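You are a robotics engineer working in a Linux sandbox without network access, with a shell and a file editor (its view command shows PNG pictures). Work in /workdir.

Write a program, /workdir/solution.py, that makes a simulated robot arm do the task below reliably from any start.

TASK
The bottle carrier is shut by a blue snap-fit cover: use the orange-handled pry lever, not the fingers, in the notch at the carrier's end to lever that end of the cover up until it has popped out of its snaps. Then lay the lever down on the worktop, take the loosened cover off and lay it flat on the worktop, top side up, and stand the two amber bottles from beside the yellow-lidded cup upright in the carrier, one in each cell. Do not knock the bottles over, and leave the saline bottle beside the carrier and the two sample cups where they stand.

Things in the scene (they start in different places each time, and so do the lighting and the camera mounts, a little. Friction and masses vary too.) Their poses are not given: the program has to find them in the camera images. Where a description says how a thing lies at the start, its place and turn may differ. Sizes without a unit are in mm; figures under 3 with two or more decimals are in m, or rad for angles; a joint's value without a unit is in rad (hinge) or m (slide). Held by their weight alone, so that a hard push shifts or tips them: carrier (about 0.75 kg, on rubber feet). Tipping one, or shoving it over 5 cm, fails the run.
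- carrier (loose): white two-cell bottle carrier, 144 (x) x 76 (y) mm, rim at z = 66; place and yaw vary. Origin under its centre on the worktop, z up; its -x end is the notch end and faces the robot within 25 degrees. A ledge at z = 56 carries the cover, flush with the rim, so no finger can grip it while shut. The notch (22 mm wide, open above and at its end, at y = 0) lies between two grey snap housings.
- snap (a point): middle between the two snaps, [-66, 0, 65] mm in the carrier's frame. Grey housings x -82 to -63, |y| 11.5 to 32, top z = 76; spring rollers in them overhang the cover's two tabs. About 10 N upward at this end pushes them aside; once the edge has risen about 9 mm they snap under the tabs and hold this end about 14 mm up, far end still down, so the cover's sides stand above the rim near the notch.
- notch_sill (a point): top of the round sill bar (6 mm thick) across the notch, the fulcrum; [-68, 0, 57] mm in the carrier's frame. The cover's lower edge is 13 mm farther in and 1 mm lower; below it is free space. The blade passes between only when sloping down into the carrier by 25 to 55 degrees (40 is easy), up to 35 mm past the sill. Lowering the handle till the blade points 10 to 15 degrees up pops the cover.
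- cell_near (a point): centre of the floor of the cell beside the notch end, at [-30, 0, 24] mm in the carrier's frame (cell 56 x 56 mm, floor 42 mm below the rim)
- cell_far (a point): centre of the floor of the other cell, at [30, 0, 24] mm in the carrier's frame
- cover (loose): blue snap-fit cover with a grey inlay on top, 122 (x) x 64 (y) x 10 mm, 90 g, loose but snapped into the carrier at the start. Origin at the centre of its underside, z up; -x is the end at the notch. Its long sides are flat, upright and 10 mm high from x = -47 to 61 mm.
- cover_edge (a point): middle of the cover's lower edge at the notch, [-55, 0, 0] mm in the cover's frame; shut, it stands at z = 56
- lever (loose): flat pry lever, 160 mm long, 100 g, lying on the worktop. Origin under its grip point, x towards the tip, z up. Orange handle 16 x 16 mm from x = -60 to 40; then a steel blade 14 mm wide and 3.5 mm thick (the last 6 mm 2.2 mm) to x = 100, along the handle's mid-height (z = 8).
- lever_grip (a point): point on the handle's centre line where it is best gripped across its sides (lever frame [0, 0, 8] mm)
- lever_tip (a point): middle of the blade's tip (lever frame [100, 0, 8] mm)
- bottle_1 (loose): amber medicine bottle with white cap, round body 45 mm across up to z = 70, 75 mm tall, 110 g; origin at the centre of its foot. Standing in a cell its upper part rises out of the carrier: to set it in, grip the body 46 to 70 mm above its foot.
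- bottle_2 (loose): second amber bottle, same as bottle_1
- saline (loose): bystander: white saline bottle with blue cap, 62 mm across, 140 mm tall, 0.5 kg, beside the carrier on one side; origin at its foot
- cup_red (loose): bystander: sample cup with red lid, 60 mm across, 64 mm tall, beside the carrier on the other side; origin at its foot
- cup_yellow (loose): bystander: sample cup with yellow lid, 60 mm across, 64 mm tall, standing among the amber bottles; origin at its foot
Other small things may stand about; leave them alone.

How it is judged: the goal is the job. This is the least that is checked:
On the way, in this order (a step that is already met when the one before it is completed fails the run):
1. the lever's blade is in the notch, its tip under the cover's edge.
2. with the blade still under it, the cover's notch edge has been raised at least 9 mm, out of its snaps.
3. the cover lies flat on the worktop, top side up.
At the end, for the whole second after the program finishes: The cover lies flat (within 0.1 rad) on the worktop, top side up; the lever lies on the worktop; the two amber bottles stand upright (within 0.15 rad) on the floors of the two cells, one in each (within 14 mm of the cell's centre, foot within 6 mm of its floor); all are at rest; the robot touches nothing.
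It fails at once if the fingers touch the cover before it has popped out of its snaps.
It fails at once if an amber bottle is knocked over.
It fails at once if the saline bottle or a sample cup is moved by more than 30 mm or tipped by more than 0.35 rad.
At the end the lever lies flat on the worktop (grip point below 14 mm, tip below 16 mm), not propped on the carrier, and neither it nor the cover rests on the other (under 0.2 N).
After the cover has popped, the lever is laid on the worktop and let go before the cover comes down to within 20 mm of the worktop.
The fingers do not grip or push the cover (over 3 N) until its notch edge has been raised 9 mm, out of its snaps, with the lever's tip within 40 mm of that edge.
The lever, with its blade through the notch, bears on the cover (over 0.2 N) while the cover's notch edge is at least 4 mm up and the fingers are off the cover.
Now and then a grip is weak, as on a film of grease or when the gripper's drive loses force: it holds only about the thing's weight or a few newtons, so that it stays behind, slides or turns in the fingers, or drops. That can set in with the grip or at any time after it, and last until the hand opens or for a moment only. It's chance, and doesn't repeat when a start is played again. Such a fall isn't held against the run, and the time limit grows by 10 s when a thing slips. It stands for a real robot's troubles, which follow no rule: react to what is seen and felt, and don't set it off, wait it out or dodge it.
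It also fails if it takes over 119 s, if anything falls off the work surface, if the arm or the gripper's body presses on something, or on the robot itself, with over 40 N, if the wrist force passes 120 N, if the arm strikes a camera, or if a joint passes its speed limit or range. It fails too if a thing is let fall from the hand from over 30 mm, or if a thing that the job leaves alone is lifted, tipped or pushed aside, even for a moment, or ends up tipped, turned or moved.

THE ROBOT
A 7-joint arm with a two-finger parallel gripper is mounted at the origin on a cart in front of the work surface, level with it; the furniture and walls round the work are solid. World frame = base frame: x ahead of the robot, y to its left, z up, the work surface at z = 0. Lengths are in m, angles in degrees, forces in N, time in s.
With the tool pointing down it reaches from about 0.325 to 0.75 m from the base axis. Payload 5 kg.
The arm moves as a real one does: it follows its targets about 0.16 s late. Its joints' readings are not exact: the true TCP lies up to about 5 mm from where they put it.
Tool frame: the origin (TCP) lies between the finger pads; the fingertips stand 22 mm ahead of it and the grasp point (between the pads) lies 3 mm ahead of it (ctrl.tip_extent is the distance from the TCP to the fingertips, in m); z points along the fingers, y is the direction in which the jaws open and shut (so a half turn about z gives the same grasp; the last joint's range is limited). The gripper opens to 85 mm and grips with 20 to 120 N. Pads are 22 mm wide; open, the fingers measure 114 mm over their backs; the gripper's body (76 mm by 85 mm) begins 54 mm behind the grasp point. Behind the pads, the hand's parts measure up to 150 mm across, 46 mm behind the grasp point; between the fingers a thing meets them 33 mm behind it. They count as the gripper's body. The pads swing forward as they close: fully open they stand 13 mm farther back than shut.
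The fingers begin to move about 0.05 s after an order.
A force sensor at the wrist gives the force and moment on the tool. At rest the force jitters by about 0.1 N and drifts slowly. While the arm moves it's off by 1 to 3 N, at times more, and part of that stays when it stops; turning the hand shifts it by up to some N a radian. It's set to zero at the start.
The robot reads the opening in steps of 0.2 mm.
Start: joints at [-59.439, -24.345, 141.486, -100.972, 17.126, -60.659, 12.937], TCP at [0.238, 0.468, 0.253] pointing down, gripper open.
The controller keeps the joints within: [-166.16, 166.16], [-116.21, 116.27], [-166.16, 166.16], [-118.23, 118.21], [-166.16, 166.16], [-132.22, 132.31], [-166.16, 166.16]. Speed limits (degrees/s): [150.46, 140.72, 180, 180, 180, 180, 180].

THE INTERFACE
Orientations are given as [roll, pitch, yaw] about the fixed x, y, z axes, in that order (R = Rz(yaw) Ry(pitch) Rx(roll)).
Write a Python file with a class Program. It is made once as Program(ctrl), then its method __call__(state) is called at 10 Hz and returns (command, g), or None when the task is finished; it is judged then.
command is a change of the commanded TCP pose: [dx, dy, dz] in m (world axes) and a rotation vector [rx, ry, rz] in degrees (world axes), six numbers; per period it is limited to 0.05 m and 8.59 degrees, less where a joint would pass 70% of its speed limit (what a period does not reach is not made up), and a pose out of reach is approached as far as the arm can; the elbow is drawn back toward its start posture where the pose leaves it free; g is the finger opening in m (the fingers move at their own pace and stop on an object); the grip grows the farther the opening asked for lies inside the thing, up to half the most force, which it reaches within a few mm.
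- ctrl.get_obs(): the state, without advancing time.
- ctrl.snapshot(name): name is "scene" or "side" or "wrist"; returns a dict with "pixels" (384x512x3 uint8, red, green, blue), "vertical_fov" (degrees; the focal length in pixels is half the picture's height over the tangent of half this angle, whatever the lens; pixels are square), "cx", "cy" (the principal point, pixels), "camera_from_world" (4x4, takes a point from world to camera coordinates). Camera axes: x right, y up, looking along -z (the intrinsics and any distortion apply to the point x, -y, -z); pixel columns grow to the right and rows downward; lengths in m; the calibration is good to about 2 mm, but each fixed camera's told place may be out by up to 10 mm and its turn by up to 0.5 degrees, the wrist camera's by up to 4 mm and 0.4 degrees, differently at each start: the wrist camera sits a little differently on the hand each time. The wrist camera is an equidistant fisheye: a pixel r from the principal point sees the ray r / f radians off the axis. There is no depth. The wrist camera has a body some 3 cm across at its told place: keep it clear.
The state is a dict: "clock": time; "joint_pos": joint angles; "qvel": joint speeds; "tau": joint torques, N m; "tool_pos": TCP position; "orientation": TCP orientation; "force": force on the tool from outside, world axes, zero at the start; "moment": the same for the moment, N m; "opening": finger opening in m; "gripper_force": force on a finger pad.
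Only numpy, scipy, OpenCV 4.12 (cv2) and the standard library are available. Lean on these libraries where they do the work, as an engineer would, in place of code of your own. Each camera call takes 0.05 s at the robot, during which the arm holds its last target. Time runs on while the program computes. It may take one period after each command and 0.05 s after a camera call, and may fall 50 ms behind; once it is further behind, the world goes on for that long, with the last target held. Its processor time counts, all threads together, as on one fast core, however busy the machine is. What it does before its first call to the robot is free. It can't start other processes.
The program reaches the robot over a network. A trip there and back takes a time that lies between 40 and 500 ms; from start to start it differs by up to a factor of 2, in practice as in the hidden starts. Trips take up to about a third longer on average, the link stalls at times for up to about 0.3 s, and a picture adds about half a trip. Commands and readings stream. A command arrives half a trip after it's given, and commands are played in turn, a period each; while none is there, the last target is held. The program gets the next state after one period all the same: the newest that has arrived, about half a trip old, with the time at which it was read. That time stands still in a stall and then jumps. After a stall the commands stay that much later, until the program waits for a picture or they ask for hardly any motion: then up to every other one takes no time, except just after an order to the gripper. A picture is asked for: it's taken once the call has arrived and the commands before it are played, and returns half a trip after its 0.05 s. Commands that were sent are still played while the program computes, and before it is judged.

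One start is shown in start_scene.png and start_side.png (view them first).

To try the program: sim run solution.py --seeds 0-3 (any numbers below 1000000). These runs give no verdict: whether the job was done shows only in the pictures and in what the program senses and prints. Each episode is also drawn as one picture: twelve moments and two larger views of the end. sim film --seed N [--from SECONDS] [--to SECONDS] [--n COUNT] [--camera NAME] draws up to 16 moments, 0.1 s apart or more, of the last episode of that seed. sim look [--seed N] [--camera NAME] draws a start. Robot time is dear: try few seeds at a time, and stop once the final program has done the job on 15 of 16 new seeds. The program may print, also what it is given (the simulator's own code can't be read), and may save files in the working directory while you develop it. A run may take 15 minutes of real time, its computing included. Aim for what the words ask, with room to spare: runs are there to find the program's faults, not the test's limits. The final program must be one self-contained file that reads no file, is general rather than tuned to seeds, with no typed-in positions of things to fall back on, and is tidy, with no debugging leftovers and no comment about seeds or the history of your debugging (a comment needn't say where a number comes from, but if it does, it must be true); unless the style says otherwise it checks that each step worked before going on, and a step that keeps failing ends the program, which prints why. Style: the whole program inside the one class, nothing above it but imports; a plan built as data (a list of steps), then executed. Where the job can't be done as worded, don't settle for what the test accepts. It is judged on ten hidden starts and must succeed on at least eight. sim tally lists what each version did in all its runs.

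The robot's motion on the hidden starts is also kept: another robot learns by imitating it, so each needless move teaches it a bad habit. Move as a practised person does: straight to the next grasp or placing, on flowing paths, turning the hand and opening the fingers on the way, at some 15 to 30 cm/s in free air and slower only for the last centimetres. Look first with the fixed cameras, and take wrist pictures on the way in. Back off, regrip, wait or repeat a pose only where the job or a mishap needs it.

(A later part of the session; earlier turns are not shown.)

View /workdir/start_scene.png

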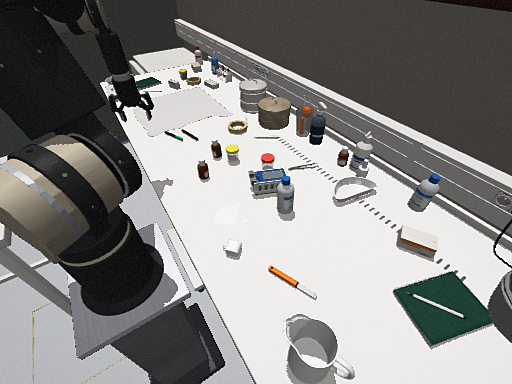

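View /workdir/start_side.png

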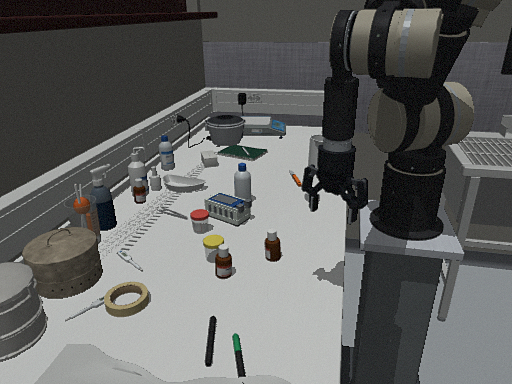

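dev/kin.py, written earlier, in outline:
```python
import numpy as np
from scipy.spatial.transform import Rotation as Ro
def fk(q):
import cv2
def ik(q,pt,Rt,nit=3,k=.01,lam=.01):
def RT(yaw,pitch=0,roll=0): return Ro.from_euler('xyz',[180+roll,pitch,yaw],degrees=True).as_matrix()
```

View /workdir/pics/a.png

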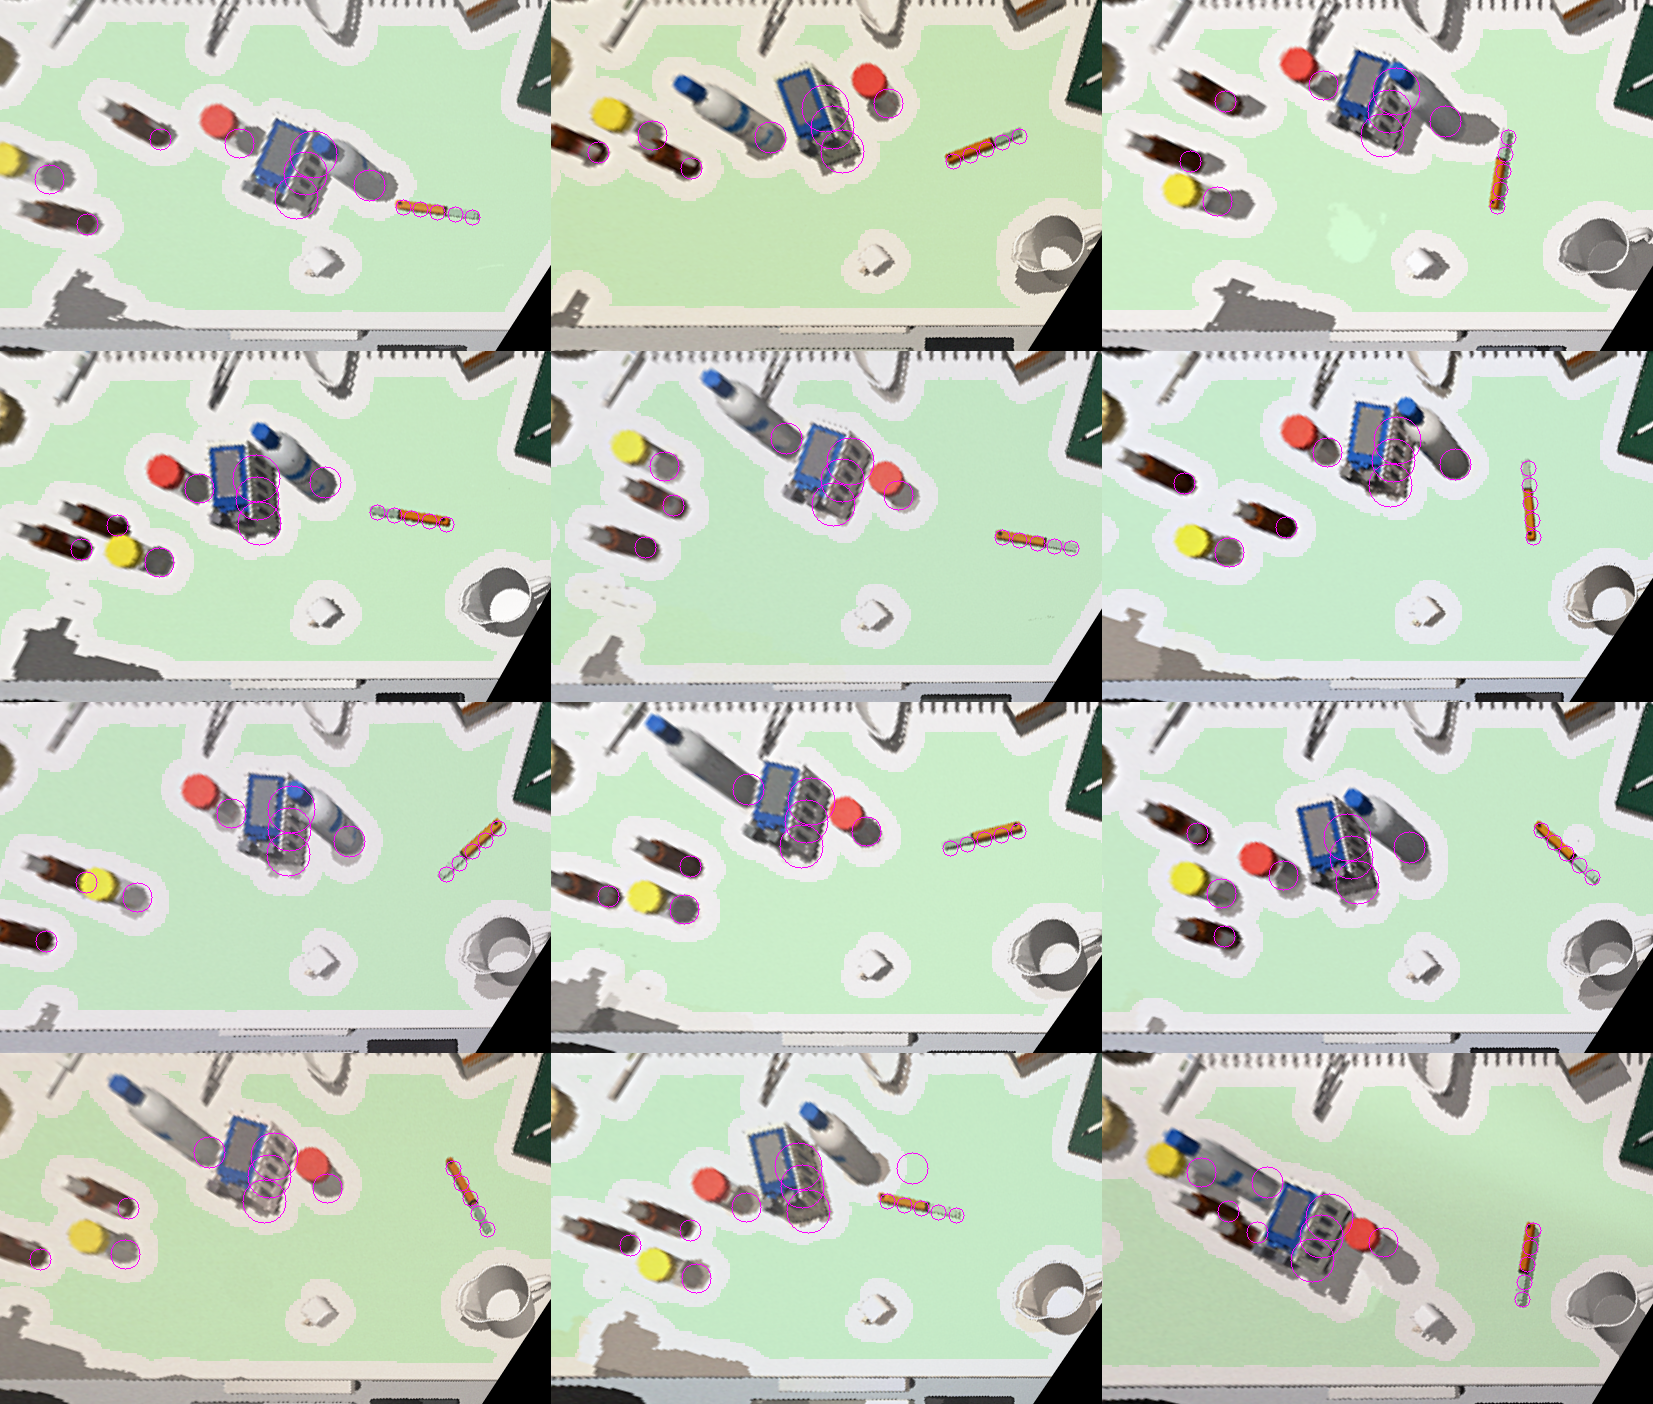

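```bash
cd /workdir; cat > dev/off2.py <<'E'
exec(open('dev/off.py').read().split('ims=[]')[0])
for k in (0,1,4,8,9,6):
    d=D[k];p=Program(Ctl(d));p.state=d['st'];p.hand=p.felt_pose();p.joints=p.home=np.radians(d['st']['joint_pos']);list(p.survey())
    l=p.at['lever'];print(k,l[:2],np.degrees(l[5]).round())
    for b in (-10,0,8,15,22):
        g=p.grasp_on('lever',np.radians(b),p.unwrap(l[5],np.arctan2(l[1],l[0])));j=p.joints;m=0
        for q in [q for q,_ in p.route(p.offset(g,z=.075))]+[p.offset(g,z=.04),g]:
            j=p.solve(p.solve(j,q),q);m=max(m,np.linalg.norm(p.forward(j)[0]-q[:3]))
        print('  ',b,np.degrees(j).round(),round(m*1e3,1),np.hypot(*p.wrist(g)).round(3),p.clearance([g],.04,'lever').round(3))
E
OMP_NUM_THREADS=1 python3 dev/off2.py
```

```text
0 [ 0.43 -0.3 ] 262.0
   -10 [-155.  -59.  140. -110.   51.  -30.   52.] 0.1 0.505 [0.03]
   0 [-165.  -57.  143. -103.   54.  -39.   44.] 0.1 0.532 [0.06]
   8 [-166.  -80.  115.  -96.   84.  -72.   19.] 1.3 0.557 [0.07]
   15 [-166.  -63.  125.  -97.   81.  -63.   19.] 241.9 0.582 [0.08]
   22 [-166. -116.  -71. -118.  166. -130. -166.] 572.6 0.608 [0.09]
1 [ 0.55 -0.3 ] 291.0
   -10 [-157.  -62.  141.  -94.   45.  -35.   34.] 0.1 0.583 [0.11]
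   0 [-166.  -64.  143.  -82.   46.  -49.   31.] 0.1 0.631 [0.12]
   8 [-166.  -96.   95.  -70.   96.  -90.    9.] 38.2 0.671 [0.13]
   15 [ -73.   86.   99.  -57.  101.  108. -124.] 208.7 0.707 [0.13]
   22 [-166.  116.  166. -118. -166. -132.  166.] 1132.4 0.742 [0.14]
4 [ 0.47 -0.4 ] 261.0
   -10 [-166.  -69.  133.  -91.   53.  -43.   47.] 0.0 0.592 [0.19]
   0 [-166.  -70.  122.  -88.   73.  -56.   30.] 261.5 0.623 [0.2]
   8 [-166.  -24.  166.  -86.   22.   -6.   34.] 614.0 0.652 [0.22]
   15 [  49.   56.   22.  -46. -153.    2.  166.] 1435.0 0.678 [0.23]
   22 [ -91.   88.  106.  -81.  -68. -105.   96.] 257.1 0.706 [0.24]
8 [ 0.56 -0.36] 227.0
   -10 [-166.  -77.  129.  -70.   49.  -61.   96.] 0.1 0.68 [0.2]
   0 [-166.  -90.  105.  -70.   87.  -75.   70.] 40.8 0.667 [0.22]
   8 [-166.  -46.  166. -102.   25.  -29.  116.] 594.1 0.661 [0.23]
   15 [-71.  58.  58. -86. -38. -57. 124.] 285.5 0.659 [0.23]
   22 [-166.  -29. -166. -118.  166.   17.   -9.] 598.8 0.659 [0.24]
9 [ 0.58 -0.38] 209.0
   -10 [-166. -101.   88.  -56.   93.  -86.   95.] 90.5 0.718 [0.18]
   0 [-166. -110.   70.  -65.  121.  -97.   80.] 190.3 0.687 [0.18]
   8 [-166.  -63.  126.  -83.   76.  -59.   83.] 123.7 0.665 [0.19]
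   15 [-166.  -63.   10. -118. -166.  132.  166.] 756.6 0.65 [0.19]
   22 [ 166.   10.   24. -118.  166.   83.  166.] 1337.5 0.637 [0.2]
6 [ 0.57 -0.41] 132.0
   -10 [-166.  -70.  136.  -70.   49.  -67. -166.] 121.7 0.75 [0.17]
   0 [-166.  -65.  141.  -79.   43.  -52. -166.] 77.7 0.688 [0.15]
   8 [-166.  -61.  145.  -86.   39.  -38. -166.] 46.2 0.638 [0.14]
   15 [-166.  -48.  166. -111.  -14.  -13. -113.] 86.2 0.596 [0.14]
   22 [-166.  -58.  151. -100.   37.  -13. -166.] 16.8 0.555 [0.13]
```

```bash
cd /workdir; cat > dev/branch.py <<'E'
import sys;sys.path.insert(0,'dev')
from kin import *
from multiprocessing import Pool
import itertools
np.set_printoptions(precision=3,suppress=True,linewidth=200)
def go(q,p,R,v=.028):
    n=int(np.linalg.norm(fk(q)[0]-p)/v)+2;return line(q,np.array(p),R,n)
def t(a):
    r,az,z=a;A=np.radians(az);q,e,_,m=go(Q0,[r*np.cos(A),r*np.sin(A),z],RT(az*.7-10));qv=q
    q,e2,_,m2=go(q,[.52,-.32,.09],RT(-40));return a,np.degrees(qv).round(),round(e,3),round(m,2),np.degrees(q).round(),round(e2,3),round(m2,2)
if __name__=='__main__':
  for r in Pool(4).map(t,list(itertools.product([.3,.35,.4,.45],[20,0,-20,-40],[.3,.36,.42,.5]))): print(*r,'***' if r[4][1]>0 else '')
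E
OMP_NUM_THREADS=1 python3 dev/branch.py
```

```text
(0.3, 20, 0.3) [-106.  -84.   51. -118.   63. -120.  -57.] 0.0 0.85 [-161.  -83.  102.  -83.   82.  -79.  -23.] 0.0 0.53 
(0.3, 20, 0.36) [ -51.  -34.   61. -118.   29.  -82.   -3.] 0.0 1.5 [-161.  -70.  119.  -85.   65.  -65.  -15.] 0.0 1.02 
(0.3, 20, 0.42) [ -21.   92.  166. -118.  -17. -132.  146.] 0.206 3.19 [ -81.   91.  121. -105.  -82. -120.   66.] 0.0 0.59 ***
(0.3, 20, 0.5) [ -27.   74.  166. -105.  -16. -132.  133.] 0.169 3.39 [ -81.   90.  120. -105.  -82. -119.   66.] 0.0 0.28 ***
(0.3, 0, 0.3) [-126.  -84.   51. -118.   64. -120.  -64.] 0.0 0.94 [-161.  -81.  104.  -83.   79.  -77.  -22.] 0.0 0.24 
(0.3, 0, 0.36) [ -85.  -44.   63. -116.   39.  -88.  -22.] 0.0 1.34 [-163.  -62.  131.  -86.   52.  -57.   -6.] 0.0 0.48 
(0.3, 0, 0.42) [ -34.  -17.   36. -106.   10.  -88.   10.] 0.0 3.88 [-58.  44.  49. -94. -38. -59.  43.] 0.0 0.26 ***
(0.3, 0, 0.5) [ -12.  102.  166. -104.  -25. -132.  158.] 0.389 6.67 [ -81.   88.  118. -106.  -80. -116.   67.] 0.0 0.31 ***
(0.3, -20, 0.3) [-152.  -88.   47. -117.   64. -126.  -74.] 0.0 0.97 [-161.  -85.  100.  -83.   84.  -81.  -23.] 0.0 0.24 
(0.3, -20, 0.36) [-123.  -59.   60. -114.   49. -100.  -45.] 0.0 1.09 [-161.  -69.  120.  -85.   64.  -64.  -14.] 0.0 0.24 
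(0.3, -20, 0.42) [ -43.  -14.   28. -104.    6.  -88.    8.] 0.0 2.66 [-56.  44.  47. -94. -36. -59.  42.] 0.0 0.27 ***
(0.3, -20, 0.5) [-154.    3.  166.  -74. -166.  107. -138.] 0.147 14.69 [-166.  -41.  149. -100. -157.   45. -166.] 0.113 3.06 
(0.3, -40, 0.3) [-166.  -84.   51. -118.   63. -120.  -75.] 0.0 1.14 [-161.  -84.  101.  -83.   82.  -80.  -23.] 0.0 0.28 
(0.3, -40, 0.36) [-161.  -74.   51. -111.   57. -118.  -68.] 0.0 1.18 [-161.  -80.  106.  -83.   78.  -76.  -21.] 0.0 0.24 
(0.3, -40, 0.42) [-126.  -43.   59. -107.   36.  -97.  -32.] 0.0 1.38 [-163.  -61.  132.  -86.   51.  -56.   -5.] 0.0 0.3 
(0.3, -40, 0.5) [ -63.  -13.   27.  -90.    6. -102.    2.] 0.0 2.2 [-60.  45.  52. -95. -40. -60.  45.] 0.0 0.27 ***
(0.35, 20, 0.3) [ -77.  -51.   77. -118.   50.  -82.  -20.] 0.0 0.86 [-161.  -70.  119.  -85.   65.  -65.  -15.] 0.0 0.57 
(0.35, 20, 0.36) [ -39.  -20.   62. -113.   18.  -77.   13.] 0.0 1.47 [-57.  44.  48. -94. -37. -59.  42.] 0.0 0.49 ***
(0.35, 20, 0.42) [ -78.   35.  166. -111.   -8. -103.   85.] 0.0 1.45 [-166.  -55.  143.  -87.   39.  -51.    4.] 0.0 1.19 
(0.35, 20, 0.5) [ -70.   37.  166.  -97.   -9. -119.   91.] 0.001 1.01 [-166.  -55.  143.  -87.   39.  -51.    4.] 0.0 1.79 
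(0.35, 0, 0.3) [-102.  -58.   75. -117.   55.  -88.  -33.] 0.0 0.76 [-162.  -66.  125.  -85.   59.  -61.  -11.] 0.0 0.27 
(0.35, 0, 0.36) [ -68.  -25.   67. -113.   23.  -78.    2.] 0.0 0.96 [-166.  -55.  143.  -87.   39.  -51.    4.] 0.0 0.89 
(0.35, 0, 0.42) [ -89.   42.  165. -112.  -10. -110.   87.] 0.0 1.61 [-166.  -55.  143.  -87.   39.  -51.    4.] 0.0 1.03 
(0.35, 0, 0.5) [ -90.   37.  166.  -97.   -9. -119.   85.] 0.001 1.58 [ -77.   56.   82. -103.  -57.  -76.   60.] 0.0 0.48 ***
(0.35, -20, 0.3) [-137.  -75.   64. -114.   65. -107.  -54.] 0.0 0.85 [-161.  -79.  107.  -83.   77.  -75.  -21.] 0.0 0.23 
(0.35, -20, 0.36) [-111.  -44.   72. -111.   41.  -87.  -25.] 0.0 1.22 [-163.  -61.  133.  -86.   50.  -56.   -5.] 0.0 0.31 
(0.35, -20, 0.42) [ -73.  -18.   54. -103.   14.  -87.    3.] 0.0 1.1 [-68.  47.  65. -99. -47. -65.  52.] 0.0 0.36 ***
(0.35, -20, 0.5) [-110.   37.  166.  -97.   -9. -119.   79.] 0.001 4.43 [ -78.   58.   86. -104.  -59.  -79.   61.] 0.0 0.3 ***
(0.35, -40, 0.3) [-165.  -83.   56. -112.   69. -118.  -67.] 0.0 1.07 [-161.  -83.  102.  -83.   82.  -79.  -23.] 0.0 0.23 
(0.35, -40, 0.36) [-153.  -66.   62. -107.   58. -107.  -53.] 0.0 1.11 [-161.  -77.  109.  -84.   75.  -73.  -20.] 0.0 0.2 
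(0.35, -40, 0.42) [-123.  -35.   67. -103.   32.  -92.  -21.] 0.0 2.6 [-164.  -57.  138.  -87.   45.  -54.   -1.] 0.0 0.33 
(0.35, -40, 0.5) [ 105.  -37.  -70.  -57.  135.  127. -134.] 0.0 18.43 [ 128.  -83.  -71.  -52.   84.  109. -140.] 0.0 0.24 
(0.4, 20, 0.3) [ -56.  -19.   86. -117.   21.  -65.   16.] 0.0 0.82 [-164.  -58.  138.  -87.   45.  -54.   -1.] 0.0 0.66 
(0.4, 20, 0.36) [ -48.  -16.   74. -109.   16.  -76.   18.] 0.0 0.86 [-63.  45.  56. -97. -42. -62.  47.] 0.0 0.42 ***
(0.4, 20, 0.42) [-47. -17.  70. -99.  16. -86.  17.] 0.0 0.84 [-67.  47.  64. -99. -47. -65.  51.] 0.0 0.3 ***
(0.4, 20, 0.5) [ -83.   20.  158.  -91.   -8. -108.   70.] 0.0 0.69 [ -73.   51.   73. -102.  -52.  -70.   56.] 0.0 0.55 ***
(0.4, 0, 0.3) [ -90.  -33.   89. -115.   35.  -70.   -5.] 0.0 0.78 [-166.  -56.  141.  -87.   41.  -52.    2.] 0.0 0.41 
(0.4, 0, 0.36) [ -61.  -12.   69. -109.   12.  -76.   15.] 0.0 1.04 [-68.  47.  64. -99. -47. -65.  52.] 0.0 0.32 ***
(0.4, 0, 0.42) [-58. -12.  64. -99.  11. -86.  15.] 0.0 1.59 [-66.  47.  62. -99. -46. -64.  50.] 0.0 0.29 ***
(0.4, 0, 0.5) [ -94.   26.  156.  -92.  -11. -112.   70.] 0.0 1.55 [ -75.   54.   79. -103.  -55.  -74.   59.] 0.0 0.3 ***
(0.4, -20, 0.3) [-127.  -58.   80. -110.   57.  -87.  -35.] 0.0 0.85 [-161.  -69.  121.  -85.   63.  -64.  -14.] 0.0 0.22 
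(0.4, -20, 0.36) [-104.  -29.   81. -108.   29.  -79.   -6.] 0.0 0.97 [-166.  -55.  143.  -87.   39.  -51.    4.] 0.0 0.44 
(0.4, -20, 0.42) [-64.  -7.  52. -97.   5. -87.  12.] 0.0 2.24 [-63.  45.  57. -97. -43. -62.  48.] 0.0 0.27 ***
(0.4, -20, 0.5) [-101.   37.  156.  -93.  -17. -121.   75.] 0.0 1.65 [ -79.   59.   88. -104.  -61.  -81.   62.] 0.0 0.26 ***
(0.4, -40, 0.3) [-159.  -75.   68. -107.   69. -106.  -54.] 0.0 0.96 [-161.  -81.  105.  -83.   78.  -76.  -21.] 0.0 0.22 
(0.4, -40, 0.36) [-148.  -56.   74. -102.   53.  -96.  -39.] 0.0 1.02 [-161.  -71.  118.  -85.   66.  -66.  -15.] 0.0 0.2 
(0.4, -40, 0.42) [-53.   2.  22. -90.  -1. -88.   8.] 0.0 3.03 [-53.  44.  41. -91. -33. -58.  39.] 0.0 0.24 ***
(0.4, -40, 0.5) [-124.   35.  156.  -93.  -16. -119.   66.] 0.0 3.3 [ -77.   56.   83. -104.  -58.  -77.   61.] 0.0 0.29 ***
(0.45, 20, 0.3) [ -61.   -7.  101. -113.    8.  -65.   33.] 0.0 0.36 [-166.  -55.  143.  -87.   39.  -51.    4.] 0.0 0.65 
(0.45, 20, 0.36) [ -54.   -9.   89. -104.    9.  -76.   28.] 0.0 0.73 [-67.  47.  64. -99. -47. -65.  51.] 0.0 0.37 ***
(0.45, 20, 0.42) [-54. -10.  85. -95.  10. -86.  26.] 0.0 0.88 [ -69.   48.   66. -100.  -48.  -66.   53.] 0.0 0.28 ***
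(0.45, 20, 0.5) [ -77.   13.  143.  -85.   -8. -106.   60.] 0.0 0.66 [ -73.   51.   74. -102.  -52.  -70.   56.] 0.0 0.32 ***
(0.45, 0, 0.3) [ -88.  -13.  104. -112.   14.  -65.   21.] 0.0 0.67 [-166.  -55.  143.  -87.   39.  -51.    4.] 0.0 0.62 
(0.45, 0, 0.36) [ -62.   -3.   78. -104.    3.  -77.   25.] 0.0 1.3 [-67.  47.  64. -99. -47. -65.  51.] 0.0 0.24 ***
(0.45, 0, 0.42) [-61.  -4.  74. -94.   4. -87.  23.] 0.0 1.41 [-67.  47.  63. -99. -46. -64.  51.] 0.0 0.24 ***
(0.45, 0, 0.5) [ -91.   18.  141.  -86.  -12. -108.   57.] 0.0 1.17 [ -73.   51.   75. -102.  -53.  -71.   57.] 0.0 0.28 ***
(0.45, -20, 0.3) [-123.  -41.   96. -106.   43.  -75.  -15.] 0.0 0.85 [-163.  -61.  133.  -86.   50.  -56.   -5.] 0.0 0.25 
(0.45, -20, 0.36) [-102.  -14.   93. -104.   14.  -76.   12.] 0.0 1.07 [-166.  -55.  143.  -87.   39.  -51.    4.] 0.0 0.96 
(0.45, -20, 0.42) [-73.  -2.  67. -93.   2. -87.  18.] 0.0 1.43 [-66.  47.  62. -99. -46. -64.  50.] 0.0 0.26 ***
(0.45, -20, 0.5) [-105.   24.  141.  -86.  -16. -112.   56.] 0.0 1.01 [ -75.   53.   78. -103.  -55.  -73.   58.] 0.0 0.25 ***
(0.45, -40, 0.3) [-157.  -67.   79. -100.   65.  -96.  -43.] 0.0 0.92 [-161.  -77.  110.  -84.   74.  -72.  -20.] 0.0 0.18 
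(0.45, -40, 0.36) [-147.  -48.   85.  -96.   48.  -89.  -27.] 0.0 1.02 [-162.  -66.  125.  -85.   59.  -61.  -11.] 0.0 0.2 
(0.45, -40, 0.42) [-120.   36.  143. -101.  -22. -107.   60.] 0.0 2.46 [ -77.   56.   83. -104.  -58.  -77.   60.] 0.0 0.27 ***
(0.45, -40, 0.5) [-120.   29.  143.  -87.  -19. -116.   56.] 0.0 4.83 [ -76.   55.   81. -103.  -57.  -75.   60.] 0.0 0.25 ***
```

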